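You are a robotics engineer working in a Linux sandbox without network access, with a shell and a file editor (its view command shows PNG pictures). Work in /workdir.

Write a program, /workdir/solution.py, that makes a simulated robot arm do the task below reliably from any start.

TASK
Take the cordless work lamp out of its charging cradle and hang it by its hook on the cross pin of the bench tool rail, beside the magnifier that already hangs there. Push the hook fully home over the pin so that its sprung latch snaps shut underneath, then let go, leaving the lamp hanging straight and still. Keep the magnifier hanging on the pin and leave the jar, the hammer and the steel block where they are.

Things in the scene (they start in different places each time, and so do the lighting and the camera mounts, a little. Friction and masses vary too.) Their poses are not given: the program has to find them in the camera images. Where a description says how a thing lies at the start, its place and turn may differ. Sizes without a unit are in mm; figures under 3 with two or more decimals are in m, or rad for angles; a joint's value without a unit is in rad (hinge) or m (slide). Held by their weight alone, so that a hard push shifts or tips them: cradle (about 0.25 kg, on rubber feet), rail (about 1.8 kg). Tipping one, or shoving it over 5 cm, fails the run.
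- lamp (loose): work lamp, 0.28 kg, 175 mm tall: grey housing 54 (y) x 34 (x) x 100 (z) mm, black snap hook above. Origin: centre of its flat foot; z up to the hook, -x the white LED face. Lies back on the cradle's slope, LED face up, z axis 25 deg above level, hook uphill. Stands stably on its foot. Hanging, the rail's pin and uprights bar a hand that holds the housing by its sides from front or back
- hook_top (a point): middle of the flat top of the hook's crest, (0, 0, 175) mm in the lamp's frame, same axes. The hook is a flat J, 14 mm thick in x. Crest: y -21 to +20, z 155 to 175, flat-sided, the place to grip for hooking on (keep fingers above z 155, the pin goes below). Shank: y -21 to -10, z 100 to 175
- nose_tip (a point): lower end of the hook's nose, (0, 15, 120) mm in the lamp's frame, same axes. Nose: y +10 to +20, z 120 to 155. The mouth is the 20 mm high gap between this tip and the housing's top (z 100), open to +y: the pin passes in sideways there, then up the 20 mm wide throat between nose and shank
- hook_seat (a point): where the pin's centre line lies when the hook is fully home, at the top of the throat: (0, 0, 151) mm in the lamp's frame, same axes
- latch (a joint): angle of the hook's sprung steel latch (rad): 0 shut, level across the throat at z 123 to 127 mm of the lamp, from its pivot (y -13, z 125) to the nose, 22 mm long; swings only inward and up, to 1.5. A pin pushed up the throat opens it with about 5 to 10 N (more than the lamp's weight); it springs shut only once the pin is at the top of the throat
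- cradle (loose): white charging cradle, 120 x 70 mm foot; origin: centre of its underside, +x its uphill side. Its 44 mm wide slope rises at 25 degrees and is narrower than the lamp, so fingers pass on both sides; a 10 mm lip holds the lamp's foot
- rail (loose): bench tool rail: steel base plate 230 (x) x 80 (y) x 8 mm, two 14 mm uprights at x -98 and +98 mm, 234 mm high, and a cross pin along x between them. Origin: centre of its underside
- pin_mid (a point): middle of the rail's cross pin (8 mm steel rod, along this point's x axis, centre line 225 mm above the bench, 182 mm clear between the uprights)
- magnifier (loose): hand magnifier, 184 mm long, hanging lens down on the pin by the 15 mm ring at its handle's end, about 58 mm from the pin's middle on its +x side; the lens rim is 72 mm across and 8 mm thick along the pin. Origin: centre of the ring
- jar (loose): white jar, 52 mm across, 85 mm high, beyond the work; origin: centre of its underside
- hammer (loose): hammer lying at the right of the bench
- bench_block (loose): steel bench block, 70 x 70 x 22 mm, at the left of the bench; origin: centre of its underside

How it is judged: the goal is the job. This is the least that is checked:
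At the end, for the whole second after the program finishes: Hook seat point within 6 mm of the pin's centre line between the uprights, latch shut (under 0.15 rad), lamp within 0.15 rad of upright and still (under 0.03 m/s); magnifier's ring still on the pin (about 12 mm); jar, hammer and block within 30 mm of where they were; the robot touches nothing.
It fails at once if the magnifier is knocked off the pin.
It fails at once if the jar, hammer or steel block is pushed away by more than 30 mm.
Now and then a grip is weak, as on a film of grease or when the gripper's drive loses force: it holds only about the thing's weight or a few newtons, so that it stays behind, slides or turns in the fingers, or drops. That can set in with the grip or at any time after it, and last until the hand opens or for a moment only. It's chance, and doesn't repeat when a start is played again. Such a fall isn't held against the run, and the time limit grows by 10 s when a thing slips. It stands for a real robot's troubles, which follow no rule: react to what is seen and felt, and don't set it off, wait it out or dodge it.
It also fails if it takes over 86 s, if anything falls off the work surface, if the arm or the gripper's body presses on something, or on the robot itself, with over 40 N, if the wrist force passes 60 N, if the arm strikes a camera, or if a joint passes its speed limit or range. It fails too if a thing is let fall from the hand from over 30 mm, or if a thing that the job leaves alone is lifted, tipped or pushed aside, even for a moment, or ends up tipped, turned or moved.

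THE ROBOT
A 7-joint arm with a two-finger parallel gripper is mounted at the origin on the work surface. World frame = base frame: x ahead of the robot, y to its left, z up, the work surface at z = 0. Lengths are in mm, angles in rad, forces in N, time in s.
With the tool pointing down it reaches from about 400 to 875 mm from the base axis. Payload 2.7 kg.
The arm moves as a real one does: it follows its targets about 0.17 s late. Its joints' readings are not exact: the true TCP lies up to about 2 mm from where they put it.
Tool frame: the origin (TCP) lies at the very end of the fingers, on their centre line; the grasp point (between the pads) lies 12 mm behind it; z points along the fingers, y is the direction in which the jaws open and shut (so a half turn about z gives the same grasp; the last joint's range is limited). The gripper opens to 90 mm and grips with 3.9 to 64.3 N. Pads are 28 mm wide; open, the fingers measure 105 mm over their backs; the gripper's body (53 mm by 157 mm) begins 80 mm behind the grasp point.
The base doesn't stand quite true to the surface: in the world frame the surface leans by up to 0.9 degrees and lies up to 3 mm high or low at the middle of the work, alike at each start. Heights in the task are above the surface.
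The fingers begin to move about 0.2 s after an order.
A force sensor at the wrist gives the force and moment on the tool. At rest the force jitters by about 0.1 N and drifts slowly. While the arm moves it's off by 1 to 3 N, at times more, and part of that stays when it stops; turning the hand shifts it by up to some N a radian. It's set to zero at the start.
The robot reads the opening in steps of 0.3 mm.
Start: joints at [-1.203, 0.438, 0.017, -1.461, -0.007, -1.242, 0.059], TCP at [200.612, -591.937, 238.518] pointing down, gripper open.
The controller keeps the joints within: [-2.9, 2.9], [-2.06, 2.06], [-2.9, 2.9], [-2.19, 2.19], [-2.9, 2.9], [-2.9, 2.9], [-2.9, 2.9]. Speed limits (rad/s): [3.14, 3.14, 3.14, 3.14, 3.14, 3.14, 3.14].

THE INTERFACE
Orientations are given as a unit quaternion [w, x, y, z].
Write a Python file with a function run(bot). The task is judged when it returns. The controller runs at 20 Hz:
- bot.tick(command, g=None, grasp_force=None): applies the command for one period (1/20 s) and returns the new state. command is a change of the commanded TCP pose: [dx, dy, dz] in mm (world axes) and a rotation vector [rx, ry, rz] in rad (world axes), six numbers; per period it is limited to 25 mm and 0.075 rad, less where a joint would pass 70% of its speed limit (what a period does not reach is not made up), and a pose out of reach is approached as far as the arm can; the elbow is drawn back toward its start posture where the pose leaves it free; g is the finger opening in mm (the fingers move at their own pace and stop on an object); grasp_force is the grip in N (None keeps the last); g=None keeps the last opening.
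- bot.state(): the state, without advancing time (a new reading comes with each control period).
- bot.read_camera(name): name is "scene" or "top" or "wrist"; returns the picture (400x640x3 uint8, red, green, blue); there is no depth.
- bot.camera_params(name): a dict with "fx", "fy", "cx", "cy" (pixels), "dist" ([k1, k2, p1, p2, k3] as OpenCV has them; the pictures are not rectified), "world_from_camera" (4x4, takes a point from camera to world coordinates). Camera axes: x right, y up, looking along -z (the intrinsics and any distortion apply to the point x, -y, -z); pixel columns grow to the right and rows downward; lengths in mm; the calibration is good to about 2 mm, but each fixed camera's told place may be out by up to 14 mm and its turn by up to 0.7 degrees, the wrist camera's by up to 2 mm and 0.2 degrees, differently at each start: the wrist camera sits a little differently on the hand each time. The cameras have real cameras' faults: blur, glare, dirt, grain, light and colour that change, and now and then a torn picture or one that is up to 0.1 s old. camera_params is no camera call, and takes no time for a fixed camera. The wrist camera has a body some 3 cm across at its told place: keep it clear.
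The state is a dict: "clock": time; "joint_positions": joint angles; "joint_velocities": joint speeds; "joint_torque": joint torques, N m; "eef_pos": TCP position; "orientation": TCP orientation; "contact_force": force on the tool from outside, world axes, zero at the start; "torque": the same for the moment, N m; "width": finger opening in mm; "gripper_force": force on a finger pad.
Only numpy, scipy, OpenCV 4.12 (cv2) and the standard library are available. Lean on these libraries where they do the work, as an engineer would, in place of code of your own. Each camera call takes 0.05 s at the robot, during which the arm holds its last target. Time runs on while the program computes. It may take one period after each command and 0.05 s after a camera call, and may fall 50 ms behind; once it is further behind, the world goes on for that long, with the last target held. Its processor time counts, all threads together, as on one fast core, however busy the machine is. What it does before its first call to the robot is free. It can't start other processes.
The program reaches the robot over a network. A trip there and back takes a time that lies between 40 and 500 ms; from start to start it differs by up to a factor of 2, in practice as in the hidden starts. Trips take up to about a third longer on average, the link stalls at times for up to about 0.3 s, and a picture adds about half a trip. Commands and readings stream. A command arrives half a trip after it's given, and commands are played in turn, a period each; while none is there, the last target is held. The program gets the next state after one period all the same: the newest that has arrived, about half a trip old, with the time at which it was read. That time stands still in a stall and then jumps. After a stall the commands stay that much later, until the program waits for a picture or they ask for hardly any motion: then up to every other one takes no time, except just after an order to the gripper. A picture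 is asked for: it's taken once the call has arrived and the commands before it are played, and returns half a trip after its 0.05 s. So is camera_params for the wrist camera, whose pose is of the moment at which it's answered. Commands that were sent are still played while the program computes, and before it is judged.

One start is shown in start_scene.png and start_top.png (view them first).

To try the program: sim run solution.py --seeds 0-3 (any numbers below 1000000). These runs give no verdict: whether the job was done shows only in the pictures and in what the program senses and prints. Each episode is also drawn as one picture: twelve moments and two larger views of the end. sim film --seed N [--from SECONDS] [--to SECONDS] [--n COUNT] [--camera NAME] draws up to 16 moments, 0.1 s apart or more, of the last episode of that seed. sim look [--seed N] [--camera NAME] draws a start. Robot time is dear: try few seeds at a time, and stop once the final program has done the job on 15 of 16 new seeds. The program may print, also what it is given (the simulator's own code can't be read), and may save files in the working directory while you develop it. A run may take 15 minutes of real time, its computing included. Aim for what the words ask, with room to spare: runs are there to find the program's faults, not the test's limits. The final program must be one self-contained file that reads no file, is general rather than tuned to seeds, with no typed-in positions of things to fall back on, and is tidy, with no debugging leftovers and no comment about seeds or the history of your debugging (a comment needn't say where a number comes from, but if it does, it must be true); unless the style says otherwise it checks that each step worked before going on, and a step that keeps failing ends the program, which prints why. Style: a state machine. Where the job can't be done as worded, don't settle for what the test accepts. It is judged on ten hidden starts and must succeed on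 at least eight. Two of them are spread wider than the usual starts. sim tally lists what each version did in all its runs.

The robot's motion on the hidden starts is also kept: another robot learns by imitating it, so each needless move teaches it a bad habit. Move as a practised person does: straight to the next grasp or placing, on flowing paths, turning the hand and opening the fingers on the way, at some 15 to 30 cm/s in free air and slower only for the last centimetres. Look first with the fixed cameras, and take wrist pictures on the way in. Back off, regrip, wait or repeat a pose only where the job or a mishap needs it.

View /workdir/start_scene.png

View /workdir/start_top.png

```bash
cd /workdir; ls -la; sim --help; sim run --help; sim look --help; sim film --help; nproc; python3 -V
```

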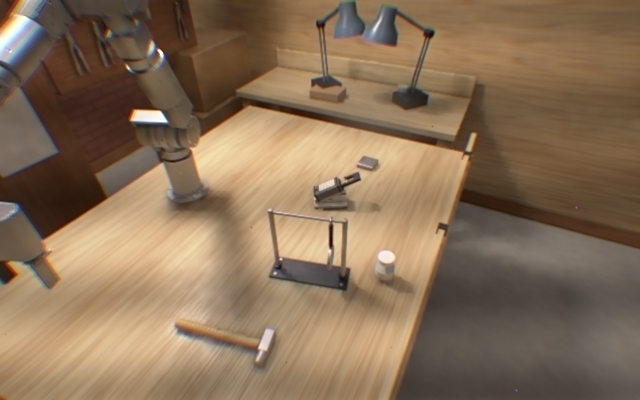

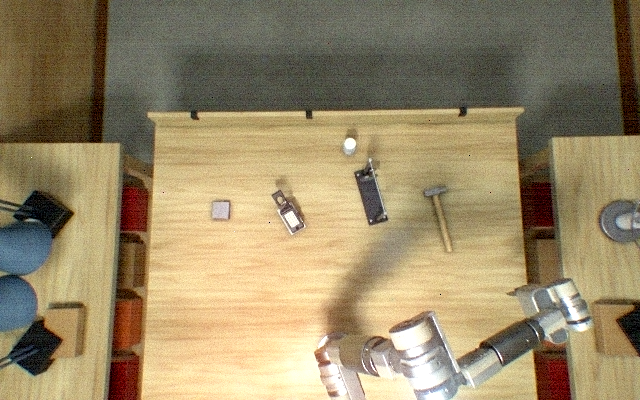

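```text
total 840
drwxr-xr-x  3 agent agent   4096 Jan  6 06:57 .
drwxr-xr-x 23 root  root    4096 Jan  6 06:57 ..
drwxr-xr-x  2 agent agent   4096 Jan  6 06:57 pics
-rw-r--r--  1 agent agent 289257 Jan  1  1970 start_scene.png
-rw-r--r--  1 agent agent 553580 Jan  1  1970 start_top.png
usage: sim [-h] {run,look,film,tally} ...

positional arguments:
  {run,look,film,tally}

options:
  -h, --help            show this help message and exit
usage: sim run [-h] [--seeds SEEDS] [--film] program

positional arguments:
  program

options:
  -h, --help     show this help message and exit
  --seeds SEEDS
  --film
usage: sim look [-h] [--seed SEED] [--camera CAMERA]

options:
  -h, --help       show this help message and exit
  --seed SEED
  --camera CAMERA
usage: sim film [-h] [--seed SEED] [--from START] [--to STOP] [--n N]
                [--camera CAMERA]

options:
  -h, --help       show this help message and exit
  --seed SEED
  --from START
  --to STOP
  --n N
  --camera CAMERA
4
Python 3.13.15
```

```bash
cd /workdir; mkdir -p d; cat > cap.py <<'E'
import numpy as np, cv2, pickle, time, glob
def run(bot):
    s=bot.state(); print(s)
    out={'s':s}
    for n in ('scene','top','wrist'):
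        out[n]=[bot.read_camera(n) for i in range(2)]; out[n+'_p']=bot.camera_params(n)
        print(n,out[n+'_p'], bot.state()['clock'])
    pickle.dump(out,open('d/cap_%d.pkl'%len(glob.glob('d/cap_*')),'wb'))
E
sim run cap.py --seeds 0-0; ls d pics; sim tally
```

```text
seed 0: ran (2.33 s)
  peaks (forces smoothed over 0.04 s; joint_speed as a share of its limit): {'wrist_N': 0.02, 'joint_speed': 0.0}
  printed:
    {'clock': 0.0, 'joint_positions': array([-1.20288915,  0.43928133,  0.01657931, -1.46225442, -0.00726739,
           -1.2418146 ,  0.05851102]), 'joint_velocities': array([-0.00061424, -0.00018253, -0.00052279, -0.00016274,  0.00040161,
            0.0008909 ,  0.00016425]), 'joint_torque': array([-4.22152471e-01, -2.83716581e+01, -1.18647671e+00,  1.14233600e+01,
           -5.73967477e-01,  1.70229076e-03,  4.65943011e-02]), 'eef_pos': array([ 200.54461572, -591.51114913,  237.6085122 ]), 'orientation': array([-5.27887420e-04,  8.12704299e-01, -5.82675721e-01, -6.69706062e-04]), 'contact_force': array([0., 0., 0.]), 'torque': array([-0.00339271, -0.00219453, -0.00510317]), 'gripper_force': 0.0, 'width': 89.471}
    scene {'fx': 352.43333333333334, 'fy': 352.43333333333334, 'cx': 319.5, 'cy': 199.5, 'dist': array([-0.05,  0.06,  0.  ,  0.  ,  0.  ]), 'world_from_camera': array([[ 8.80996990e-01, -3.00838239e-01,  3.65158401e-01,
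             9.63068949e+02],
           [ 4.72863896e-01,  5.34399522e-01, -7.00583248e-01,
            -7.75737750e+02],
           [ 1.56217561e-02,  7.89881956e-01,  6.13059912e-01,
             8.46932679e+02],
           [ 0.00000000e+00,  0.00000000e+00,  0.00000000e+00,
             1.00000000e+00]])} 0.2667
    top {'fx': 393.3, 'fy': 393.3, 'cx': 324.5, 'cy': 206.6, 'dist': array([0.0516, 0.    , 0.    , 0.    , 0.    ]), 'world_from_camera': array([[ 5.37192342e-03,  9.90221405e-01, -1.39401262e-01,
             3.58233679e+02],
           [-9.99934996e-01,  3.91718676e-03, -1.07078805e-02,
             6.69677984e+00],
           [-1.00571117e-02,  1.39449722e-01,  9.90178080e-01,
             1.58393796e+03],
           [ 0.00000000e+00,  0.00000000e+00,  0.00000000e+00,
             1.00000000e+00]])} 0.6167
    wrist {'fx': 462.7, 'fy': 462.66, 'cx': 318.3, 'cy': 201.79, 'dist': array([ 0.009  , -0.05679,  0.00047, -0.00112,  0.03785]), 'world_from_camera': array([[-9.46933842e-01,  3.11000847e-01,  8.12081976e-02,
             2.24125829e+02],
           [-3.21427842e-01, -9.15689889e-01, -2.41238824e-01,
            -6.63979159e+02],
           [-6.63953012e-04, -2.54539782e-01,  9.67062076e-01,
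             4.18003014e+02],
           [ 0.00000000e+00,  0.00000000e+00,  0.00000000e+00,
             1.00000000e+00]])} 1.0
1 run
d:
cap_0.pkl

pics:
version 1, cap.py: 1 runs, on seeds 0; peak wrist force 0 N, highest fall 0 mm, largest shift of a thing to be left alone 0 mm
The program as it stands hasn't run.
```

```bash
cd /workdir; sed -i 's/print(s)/pass/; s/^        print.*//' cap.py; time sim run cap.py --seeds 1-11 | tail -5; ls d pics; cat > v.py <<'E'
import pickle,cv2,numpy as np
D=[pickle.load(open(f'd/cap_{i}.pkl','rb')) for i in range(12)]
T=[cv2.resize(d['top'][0][100:300,170:490,::-1],None,fx=1.6,fy=1.6,interpolation=cv2.INTER_CUBIC) for d in D]
cv2.imwrite('t.png',np.vstack([np.hstack(T[i:i+3]) for i in range(0,12,3)]))
T=[cv2.resize(d['scene'][0][130:330,180:500,::-1],None,fx=1.6,fy=1.6,interpolation=cv2.INTER_CUBIC) for d in D]
cv2.imwrite('s.png',np.vstack([np.hstack(T[i:i+3]) for i in range(0,12,3)]))
cv2.imwrite('w.png',D[0]['wrist'][0][...,::-1])
for d in D: print(d['top_p']['world_from_camera'][:3,3],d['scene_p']['world_from_camera'][:3,3],d['wrist_p']['world_from_camera'][:3,3])
E
python3 v.py
```

View /workdir/t.png

View /workdir/s.png

View /workdir/w.png

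```text
seed 10: ran (2.17 s)
  peaks (forces smoothed over 0.04 s; joint_speed as a share of its limit): {'wrist_N': 0.02, 'joint_speed': 0.0}
seed 11: ran (2.4 s)
  peaks (forces smoothed over 0.04 s; joint_speed as a share of its limit): {'wrist_N': 0.02, 'joint_speed': 0.0}
11 run
d:
cap_0.pkl
cap_1.pkl
cap_10.pkl
cap_11.pkl
cap_2.pkl
cap_3.pkl
cap_4.pkl
cap_5.pkl
cap_6.pkl
cap_7.pkl
cap_8.pkl
cap_9.pkl

pics:
[ 358.23367906    6.69677984 1583.93795742] [ 963.06894936 -775.73774959  846.93267895] [ 224.12582934 -663.97915913  418.00301421]
[ 380.35111449   -5.27754102 1600.96372977] [ 952.7459703  -741.33795419  835.03381886] [ 224.12514508 -663.97840468  418.00443672]
[ 352.66143184   -1.94951936 1569.52012803] [ 933.14799044 -742.92113104  833.57958395] [ 224.12374512 -663.97828504  418.00636971]
[3.66067102e+02 9.70500267e-02 1.57976766e+03] [ 975.38007922 -753.12504073  836.25919073] [ 224.12369794 -663.98044949  418.00529429]
[ 347.92058695   30.63466183 1559.61534849] [ 950.74579244 -752.58181208  839.82622133] [ 224.12421581 -663.97961813  418.00508801]
[ 355.63918777    6.77627442 1589.77512915] [ 979.11925338 -749.42775209  840.58890939] [ 224.12482781 -663.97785025  418.00508924]
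[ 330.67781935    5.50818206 1569.75600355] [ 936.36082909 -762.38535355  816.98557747] [ 224.12237411 -663.98016677  418.00711651]
[ 344.16252921   13.94636667 1562.18057956] [ 966.97094807 -741.07986473  851.13717658] [ 224.12450335 -663.9792021   418.00480174]
[ 351.49646844   17.30950321 1600.58029617] [ 967.17291151 -731.81946303  836.03200967] [ 224.12352283 -663.97762864  418.00694334]
[ 348.82678129   -4.67163486 1581.72406079] [ 973.97014077 -754.96330247  822.61206852] [ 224.1252079  -663.97981704  418.0035557 ]
[ 371.68861587    6.48484532 1580.44783745] [ 929.39229856 -751.3353494   846.36843725] [ 224.12429302 -663.98124941  418.00401107]
[ 358.72369839    8.08339606 1596.99175356] [ 943.48447372 -758.66964824  848.72963797] [ 224.1220492  -663.97950062  418.00802764]

real	0m29.825s
user	0m0.029s
sys	0m0.038s
```

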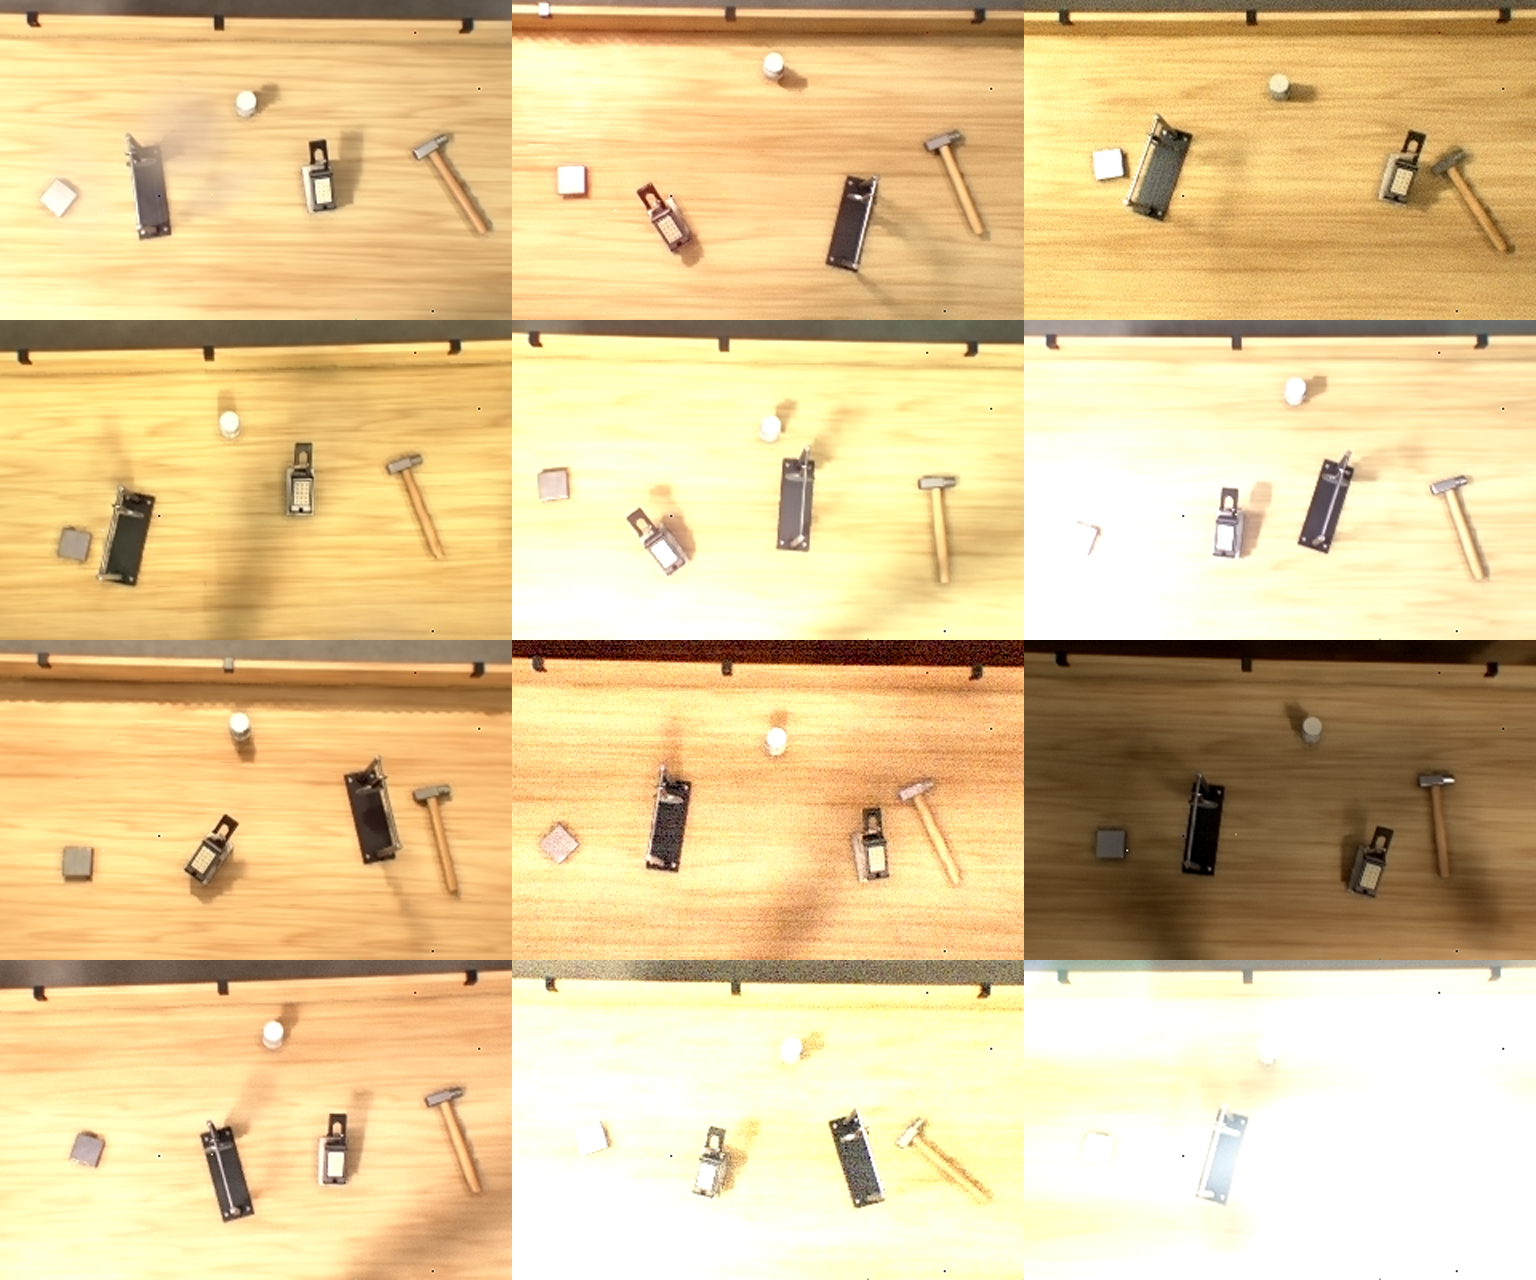

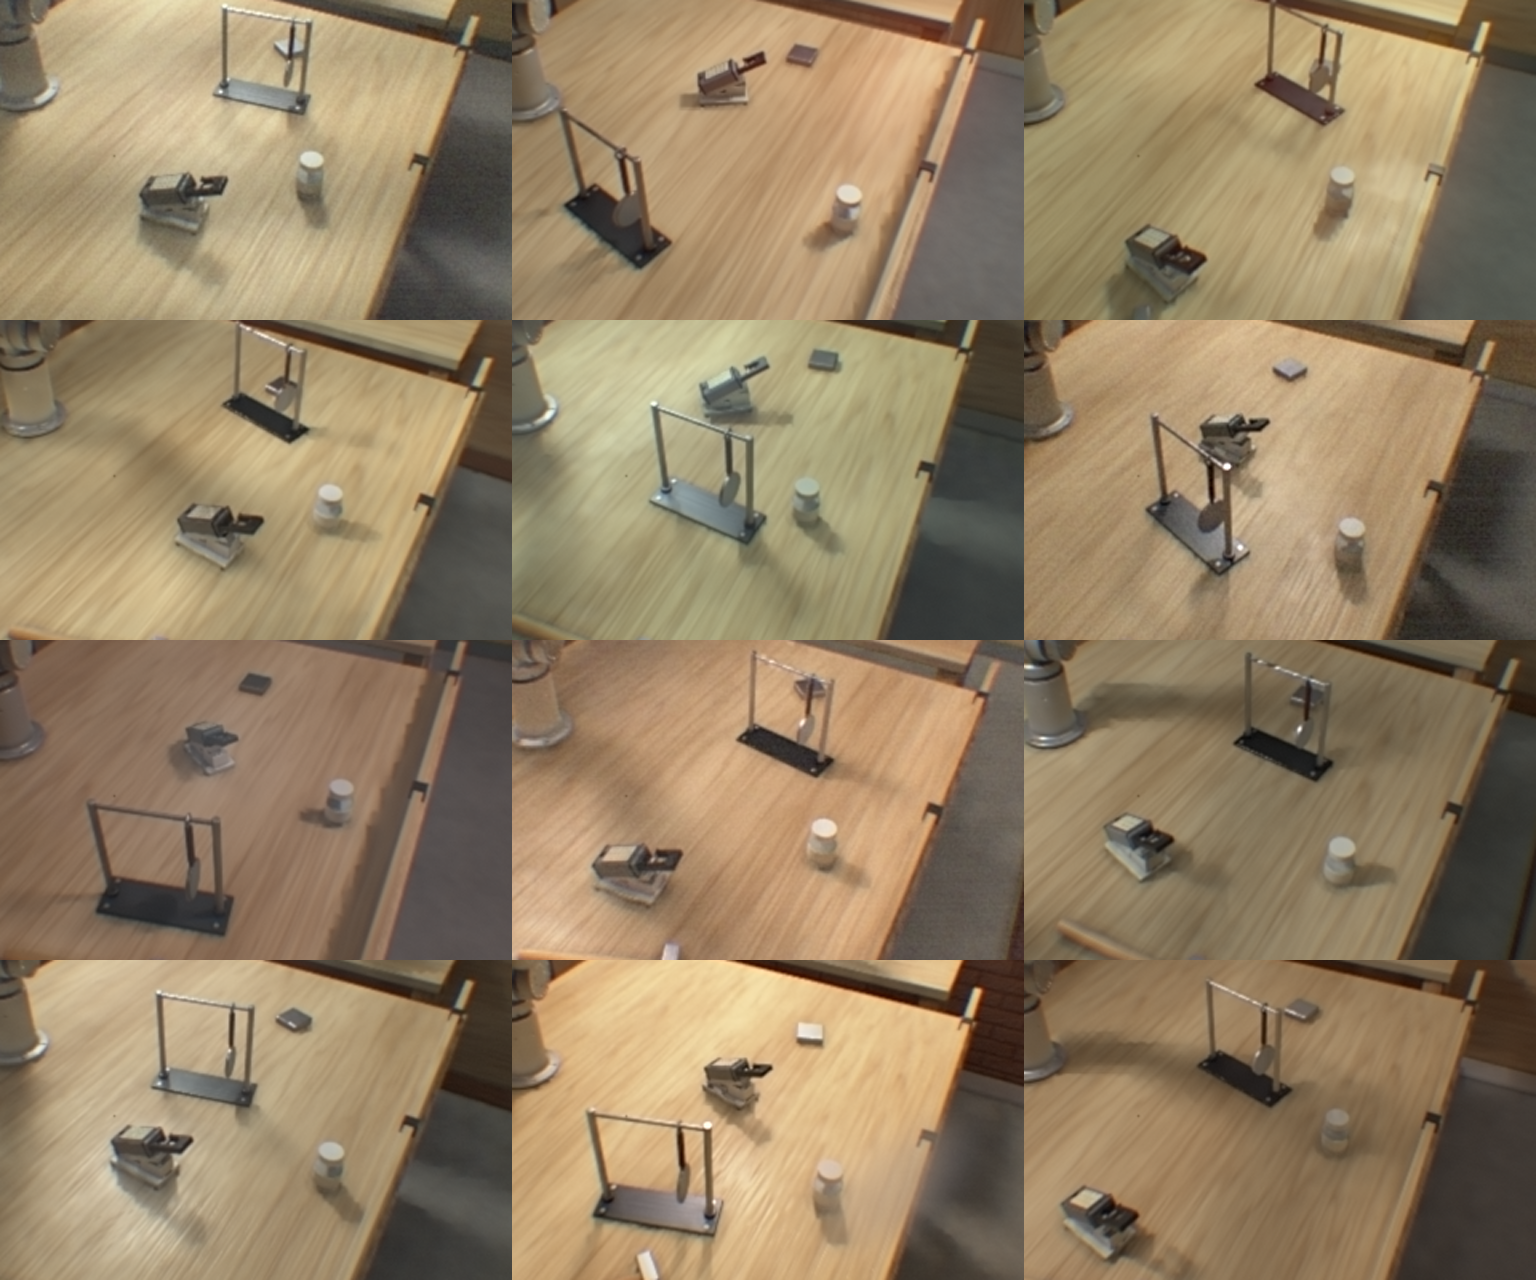

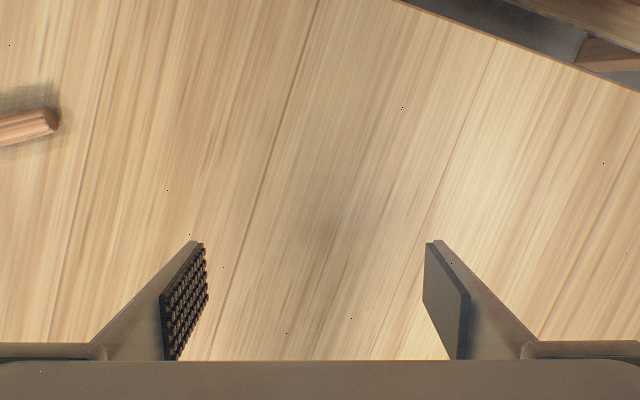

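```bash
cd /workdir; cat > u.py <<'E'
import pickle,cv2,numpy as np
from scipy.spatial.transform import Rotation as Ro
np.set_printoptions(precision=3,suppress=True,linewidth=160)
def bp(p,uv,z):
    K=np.array([[p['fx'],0,p['cx']],[0,p['fy'],p['cy']],[0,0,1]])
    n=cv2.undistortPoints(np.array([[uv]],float),K,p['dist'])[0,0]
    T=p['world_from_camera'];d=T[:3,:3]@[n[0],-n[1],-1]
    return T[:3,3]+d*(z-T[2,3])/d[2]
E
python3 - <<'E'
from u import *
d=pickle.load(open('d/cap_0.pkl','rb'))
for n,uv,z in [('hook',(318,141),105),('led',(322,188),75),('foot',(324,210),45),('r0',(155,237),8),('r1',(145,146),8),('pin',(129,137),234)]:
    print(n,bp(d['top_p'],(170+uv[0]/1.6,100+uv[1]/1.6),z))
s=d['s'];T=np.eye(4);T[:3,:3]=Ro.from_quat(s['orientation'],scalar_first=True).as_matrix();T[:3,3]=s['eef_pos']
print(T);print(np.linalg.inv(T)@d['wrist_p']['world_from_camera'])
E
```

```text
hook [ 638.3   -145.775  105.   ]
led [ 528.98  -157.303   75.   ]
foot [ 478.338 -164.803   45.   ]
r0 [412.014 252.583   8.   ]
r1 [642.161 284.057   8.   ]
pin [621.238 279.707 234.   ]
[[   0.321   -0.947   -0.     200.545]
 [  -0.947   -0.321    0.002 -591.511]
 [  -0.002   -0.      -1.     237.609]
 [   0.       0.       0.       1.   ]]
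[[   0.       0.967    0.253   75.895]
 [   1.      -0.001    0.       0.913]
 [   0.001    0.253   -0.967 -180.524]
 [   0.       0.       0.       1.   ]]
```

```bash
cd /workdir; cat > ex1.py <<'E'
import numpy as np, cv2, pickle
from scipy.spatial.transform import Rotation as Ro
def ori(yaw,tilt,roll=0):
    return Ro.from_euler('z',yaw,degrees=True)*Ro.from_euler('y',-tilt,degrees=True)*Ro.from_euler('x',180+roll,degrees=True)
def run(bot):
    s=bot.state(); log=[]; pics=[]
    c=[np.array(s['eef_pos']),Ro.from_quat(s['orientation'],scalar_first=True)]
    def go(p,R,v=250,settle=12):
        p=np.array(p,float);dp=p-c[0];dr=(R*c[1].inv()).as_rotvec()
        n=int(max(np.linalg.norm(dp)/v,np.linalg.norm(dr)/0.8,.3)*20*1.5)+1
        u=np.linspace(0,1,n+1);u=u*u*(3-2*u)
        for d in list(np.diff(u))+[0]*settle:
            c[0]=c[0]+dp*d;c[1]=Ro.from_rotvec(dr*d)*c[1]
            s=bot.tick(np.r_[dp*d,dr*d]);log.append((s,c[0].copy(),c[1].as_quat()))
        print(np.round(s['clock'],2),np.round(s['eef_pos']-p,1),np.round(s['joint_positions'],2),np.round(s['contact_force'],1))
    def pic():
        im=bot.read_camera('wrist');s=bot.state();pics.append((im,s,bot.camera_params('wrist')))
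    go([560,-150,260],ori(7,0));pic()
    go([640,-145,190],ori(7,-25));pic()
    go([680,-140,170],ori(7,-40));pic()
    go([570,-150,150],ori(7,0));pic()
    go([500,-150,180],ori(50,25,10));pic()
    go([520,-60,200],ori(90,40));pic()
    go([540,100,350],ori(8,0));
    go([500,260,350],ori(8,0));pic()
    go([520,230,300],ori(8,30));pic()
    go([520,230,290],ori(8,45));pic()
    go([520,230,290],ori(8,60));pic()
    go([520,200,330],ori(98,20));pic()
    pickle.dump((log,pics),open('d/ex1.pkl','wb'))
E
sim run ex1.py --seeds 0-0; python3 - <<'E'
from u import *
log,pics=pickle.load(open('d/ex1.pkl','rb'))
I=[p[0][...,::-1] for p in pics]
cv2.imwrite('a.png',np.vstack([np.hstack(I[i:i+2]) for i in (0,2,4)]))
I.append(I[0]*0)
cv2.imwrite('b.png',np.vstack([np.hstack(I[i:i+2]) for i in (6,8,10)]))
E
ls pics
```

View /workdir/a.png

View /workdir/b.png

```text
seed 0: ran (30.22 s, 0.1 s of it while the program computed)
  peaks (forces smoothed over 0.04 s; joint_speed as a share of its limit): {'wrist_N': 1.17, 'joint_speed': 0.66}
  printed:
    4.02 [ 0.  -0.9  1. ] [-0.38  0.31  0.23 -1.59 -0.07 -1.25 -0.26] [-8.1 -3.8 -0.1]
    5.72 [ 0.3 -1.   2.3] [-0.22  0.8   0.2  -1.04 -0.22 -1.74 -0.16] [-6.9 -4.6  3.1]
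    7.07 [-0.1 -0.8  1.8] [-0.14  1.16  0.22 -0.49 -0.33 -2.19 -0.2 ] [-7. -4.  4.]
    9.26 [ 0.5 -0.1  0.4] [-0.22  0.45  0.03 -1.67 -0.01 -1.02 -0.31] [-7.8 -4.1  0.2]
    11.92 [0.5 0.1 1.1] [-0.67  0.35  0.18 -1.78  0.44 -1.14 -1.61] [-6.5 -8.8 -1.7]
    14.06 [0.8 2.2 1.5] [-0.66  0.44  0.3  -1.69  0.53 -1.35 -2.15] [ -4.8 -10.   -3.5]
    17.85 [-0.  -0.6  0.9] [ 0.15  0.22  0.12 -1.49 -0.03 -1.43  0.13] [-8.  -3.6 -0.7]
    19.44 [-0.4  1.2  1. ] [ 0.43  0.25  0.15 -1.46 -0.04 -1.43  0.43] [-7.9 -3.8 -0.4]
    21.33 [ 0.4 -0.2  0.8] [ 0.61  0.02 -0.02 -1.98 -0.36 -0.69  0.69] [-6.3 -3.7 -2.8]
    22.68 [ 0.5 -0.3  3.5] [ 1.    0.01 -0.36 -2.19 -0.96 -0.41  1.31] [-5.7 -4.4 -4.3]
    24.01 [ -6.6  -4.6 -33.8] [ 1.74  0.38 -1.18 -2.19 -0.52 -0.12  1.08] [-5.9 -3.8 -4.1]
    28.22 [ -4.9  -3.  -32.9] [ 0.5   0.28 -0.17 -1.55  0.16 -1.29 -1.42] [ -4.4 -12.5  -0.8]
seed 0 drawn, picture: /workdir/pics/film_13_0.png
1 run
film_13_0.png
```

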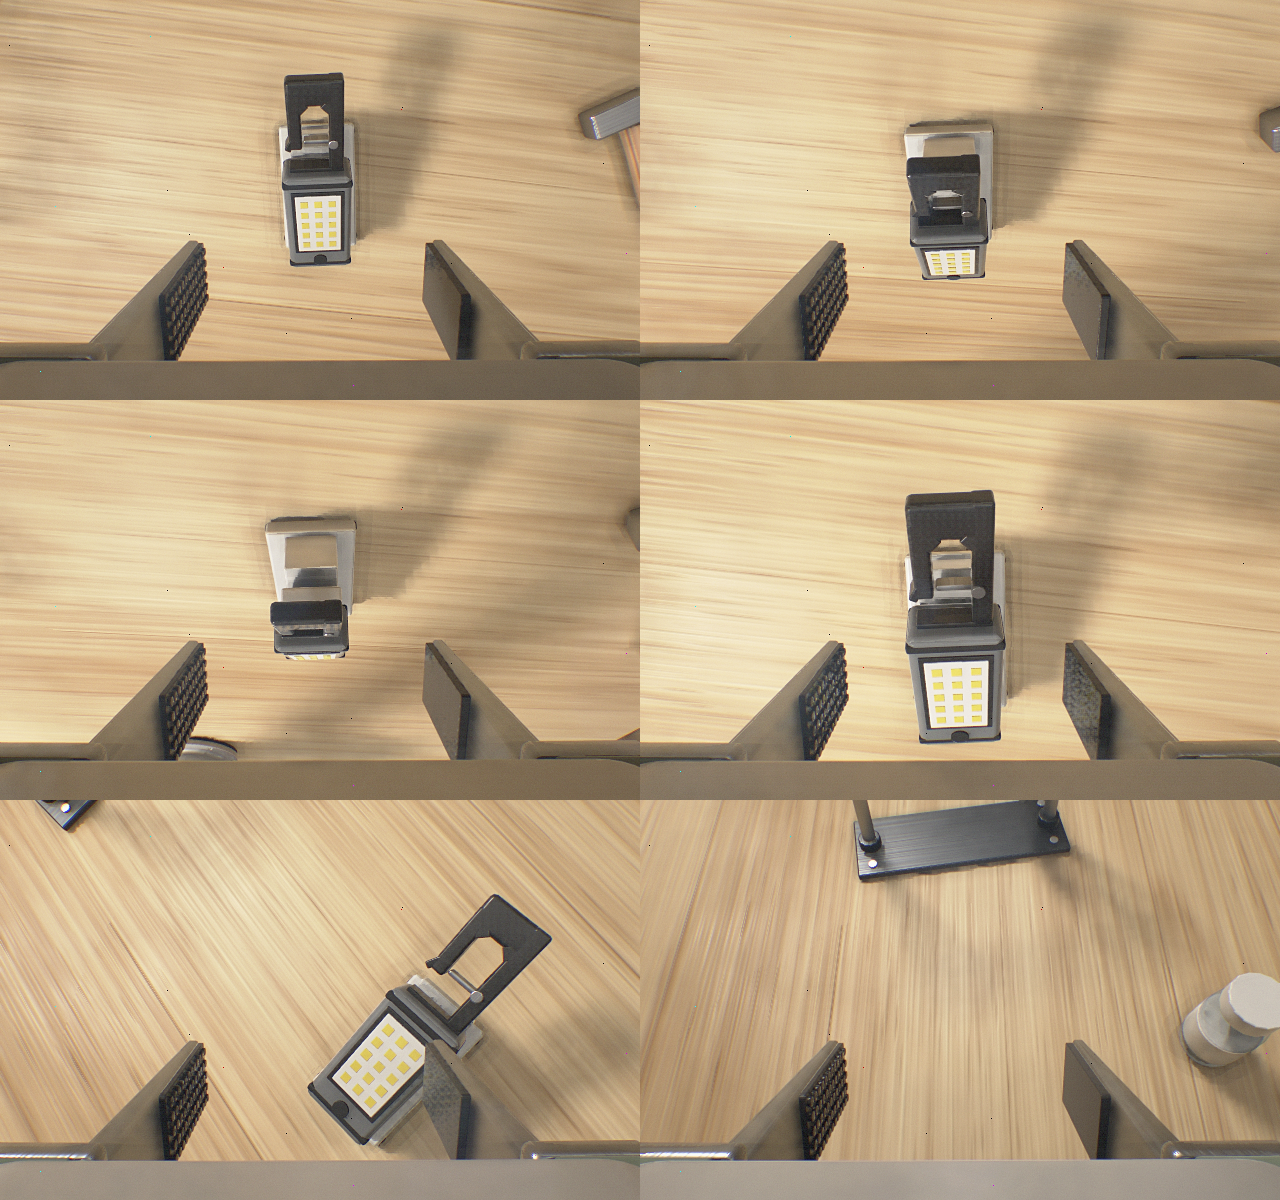

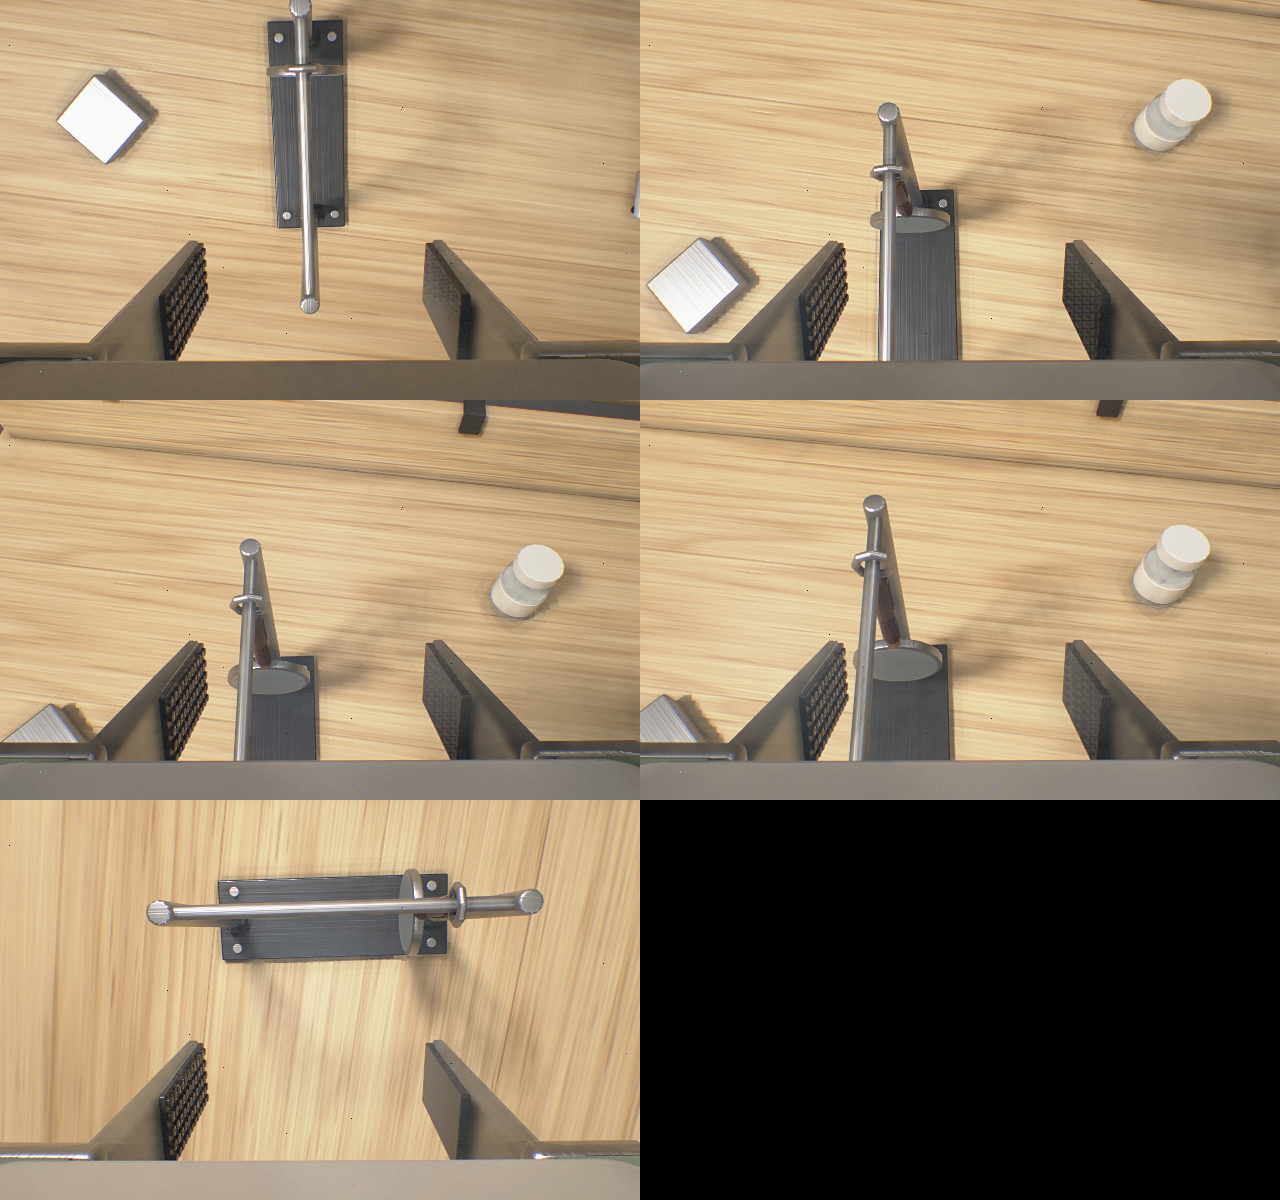

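```bash
cd /workdir; cat > kin.py <<'E'
from u import *
from scipy.optimize import least_squares
log,pics=pickle.load(open('d/ex1.pkl','rb'))
Q=np.array([l[0]['joint_positions'] for l in log])[::3];P=np.array([l[0]['eef_pos'] for l in log])[::3]
R=Ro.from_quat([l[0]['orientation'] for l in log][::3],scalar_first=True)
import itertools
best=[]
for sg in itertools.product([1,-1],repeat=6):
    ax=np.array([[0,0,1],[0,1,0],[0,0,1],[0,1,0],[0,0,1],[0,1,0],[0,0,1]])*np.r_[1,sg][:,None]
    r=Ro.identity(len(Q))
    for i in range(7): r=r*Ro.from_rotvec(Q[:,i:i+1]*ax[i])
    e=r.inv()*R; m=e.mean(); best.append(((e*m.inv()).magnitude().mean(),sg,m.as_matrix()))
best.sort(key=lambda b:b[0]);print(best[:2])
ax=np.array([[0,0,1],[0,1,0],[0,0,1],[0,1,0],[0,0,1],[0,1,0],[0,0,1]])*np.r_[1,best[0][1]][:,None]
r=Ro.identity(len(Q));A=[r.as_matrix()]
for i in range(7): r=r*Ro.from_rotvec(Q[:,i:i+1]*ax[i]);A.append(r.as_matrix())
M=np.concatenate(A,2).reshape(-1,24)
x=np.linalg.lstsq(M,P.ravel(),rcond=1e-6)[0];print(x.reshape(8,3),np.abs(M@x-P.ravel()).max())
# lag
t=np.array([l[0]['clock'] for l in log]);print(t[:30]); 
for l in log[:70:3]: print(l[0]['clock'],l[0]['eef_pos'],l[1],l[0]['contact_force'])
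E
python3 kin.py
```

View /workdir/pics/film_13_0.png

```text
[(np.float64(3.13616868072009e-16), (1, 1, -1, 1, -1, 1), array([[-1., -0., -0.],
       [ 0., -1., -0.],
       [-0., -0.,  1.]])), (np.float64(0.3909400291916112), (1, 1, 1, 1, 1, 1), array([[-0.688,  0.08 , -0.721],
       [ 0.08 , -0.98 , -0.185],
       [-0.721, -0.185,  0.668]]))]
[[ -0.     -0.    129.39 ]
 [ -0.     35.35  129.39 ]
 [ -0.     35.35  249.665]
 [  0.    -29.92  249.665]
 [ -0.    -29.92  217.095]
 [  0.    -21.85  217.095]
 [  0.    -21.85  165.845]
 [ -0.      0.    165.845]] 1.1368683772161603e-12
[0.017 0.067 0.117 0.167 0.217 0.267 0.267 0.367 0.417 0.467 0.517 0.558 0.617 0.667 0.717 0.767 0.817 0.867 0.908 0.967 1.017 1.067 1.117 1.167 1.217 1.267
 1.317 1.367 1.417 1.467]
0.0167 [ 200.543 -591.512  237.602] [ 200.769 -591.236  237.622] [0.145 0.052 0.005]
0.1667 [ 200.544 -591.516  237.609] [ 204.029 -587.232  237.826] [0.154 0.03  0.059]
0.2667 [ 200.544 -591.517  237.612] [ 210.892 -578.801  238.253] [-0.006 -0.176 -0.067]
0.4667 [ 203.582 -585.31   237.442] [ 221.006 -566.379  238.883] [-0.975 -0.257 -0.286]
0.6167 [ 212.45  -575.995  238.68 ] [ 234.015 -550.4    239.693] [-1.363  0.22  -0.496]
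0.7667 [ 224.453 -562.345  239.926] [ 249.565 -531.301  240.662] [-2.858 -0.458  1.602]
0.9083 [ 237.753 -546.417  240.947] [ 267.301 -509.516  241.767] [-1.413 -0.764 -1.236]
1.0667 [ 254.887 -525.561  242.062] [ 286.868 -485.481  242.986] [-1.914  1.848 -0.053]
1.2167 [ 273.151 -503.201  243.19 ] [ 307.913 -459.633  244.297] [-0.667  0.591 -1.327]
1.3667 [ 293.139 -478.719  244.416] [ 330.081 -432.405  245.678] [-2.842  2.631 -1.168]
1.5167 [ 314.512 -452.53   245.727] [ 353.016 -404.234  247.106] [-2.34   1.36  -0.418]
1.6667 [ 336.828 -425.07   247.107] [ 376.365 -375.554  248.561] [-2.655 -1.199  0.172]
1.8083 [ 358.487 -398.345  248.48 ] [ 399.774 -346.802  250.019] [-4.71   0.517 -1.246]
1.9667 [ 383.132 -368.142  250.028] [ 422.887 -318.413  251.459] [-3.217 -1.976 -0.435]
2.1167 [ 406.901 -339.818  251.492] [ 445.349 -290.823  252.858] [-6.221 -1.407  1.354]
2.2583 [ 429.126 -313.441  252.579] [ 466.808 -264.466  254.195] [-4.692 -0.581  1.275]
2.4083 [ 449.266 -284.771  252.723] [ 486.907 -239.778  255.447] [-4.923 -1.718 -0.726]
2.5667 [ 470.511 -256.872  256.33 ] [ 505.293 -217.195  256.592] [-6.393 -2.551  0.79 ]
2.7167 [ 490.059 -232.734  258.386] [ 521.611 -197.152  257.609] [-6.28  -0.184 -1.771]
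2.8667 [ 508.83  -211.575  259.171] [ 535.506 -180.085  258.474] [-6.861 -3.827  0.363]
3.0167 [ 525.156 -192.809  259.136] [ 546.624 -166.429  259.167] [-8.056 -5.561  1.442]
3.1667 [ 538.511 -176.83   259.463] [ 554.611 -156.619  259.664] [-7.989 -3.436 -1.   ]
3.3167 [ 549.052 -163.783  260.034] [ 559.112 -151.091  259.945] [-6.589 -5.45  -0.252]
3.4667 [ 557.218 -152.382  260.545] [ 560. -150.  260.] [-7.812 -3.452 -0.077]
```

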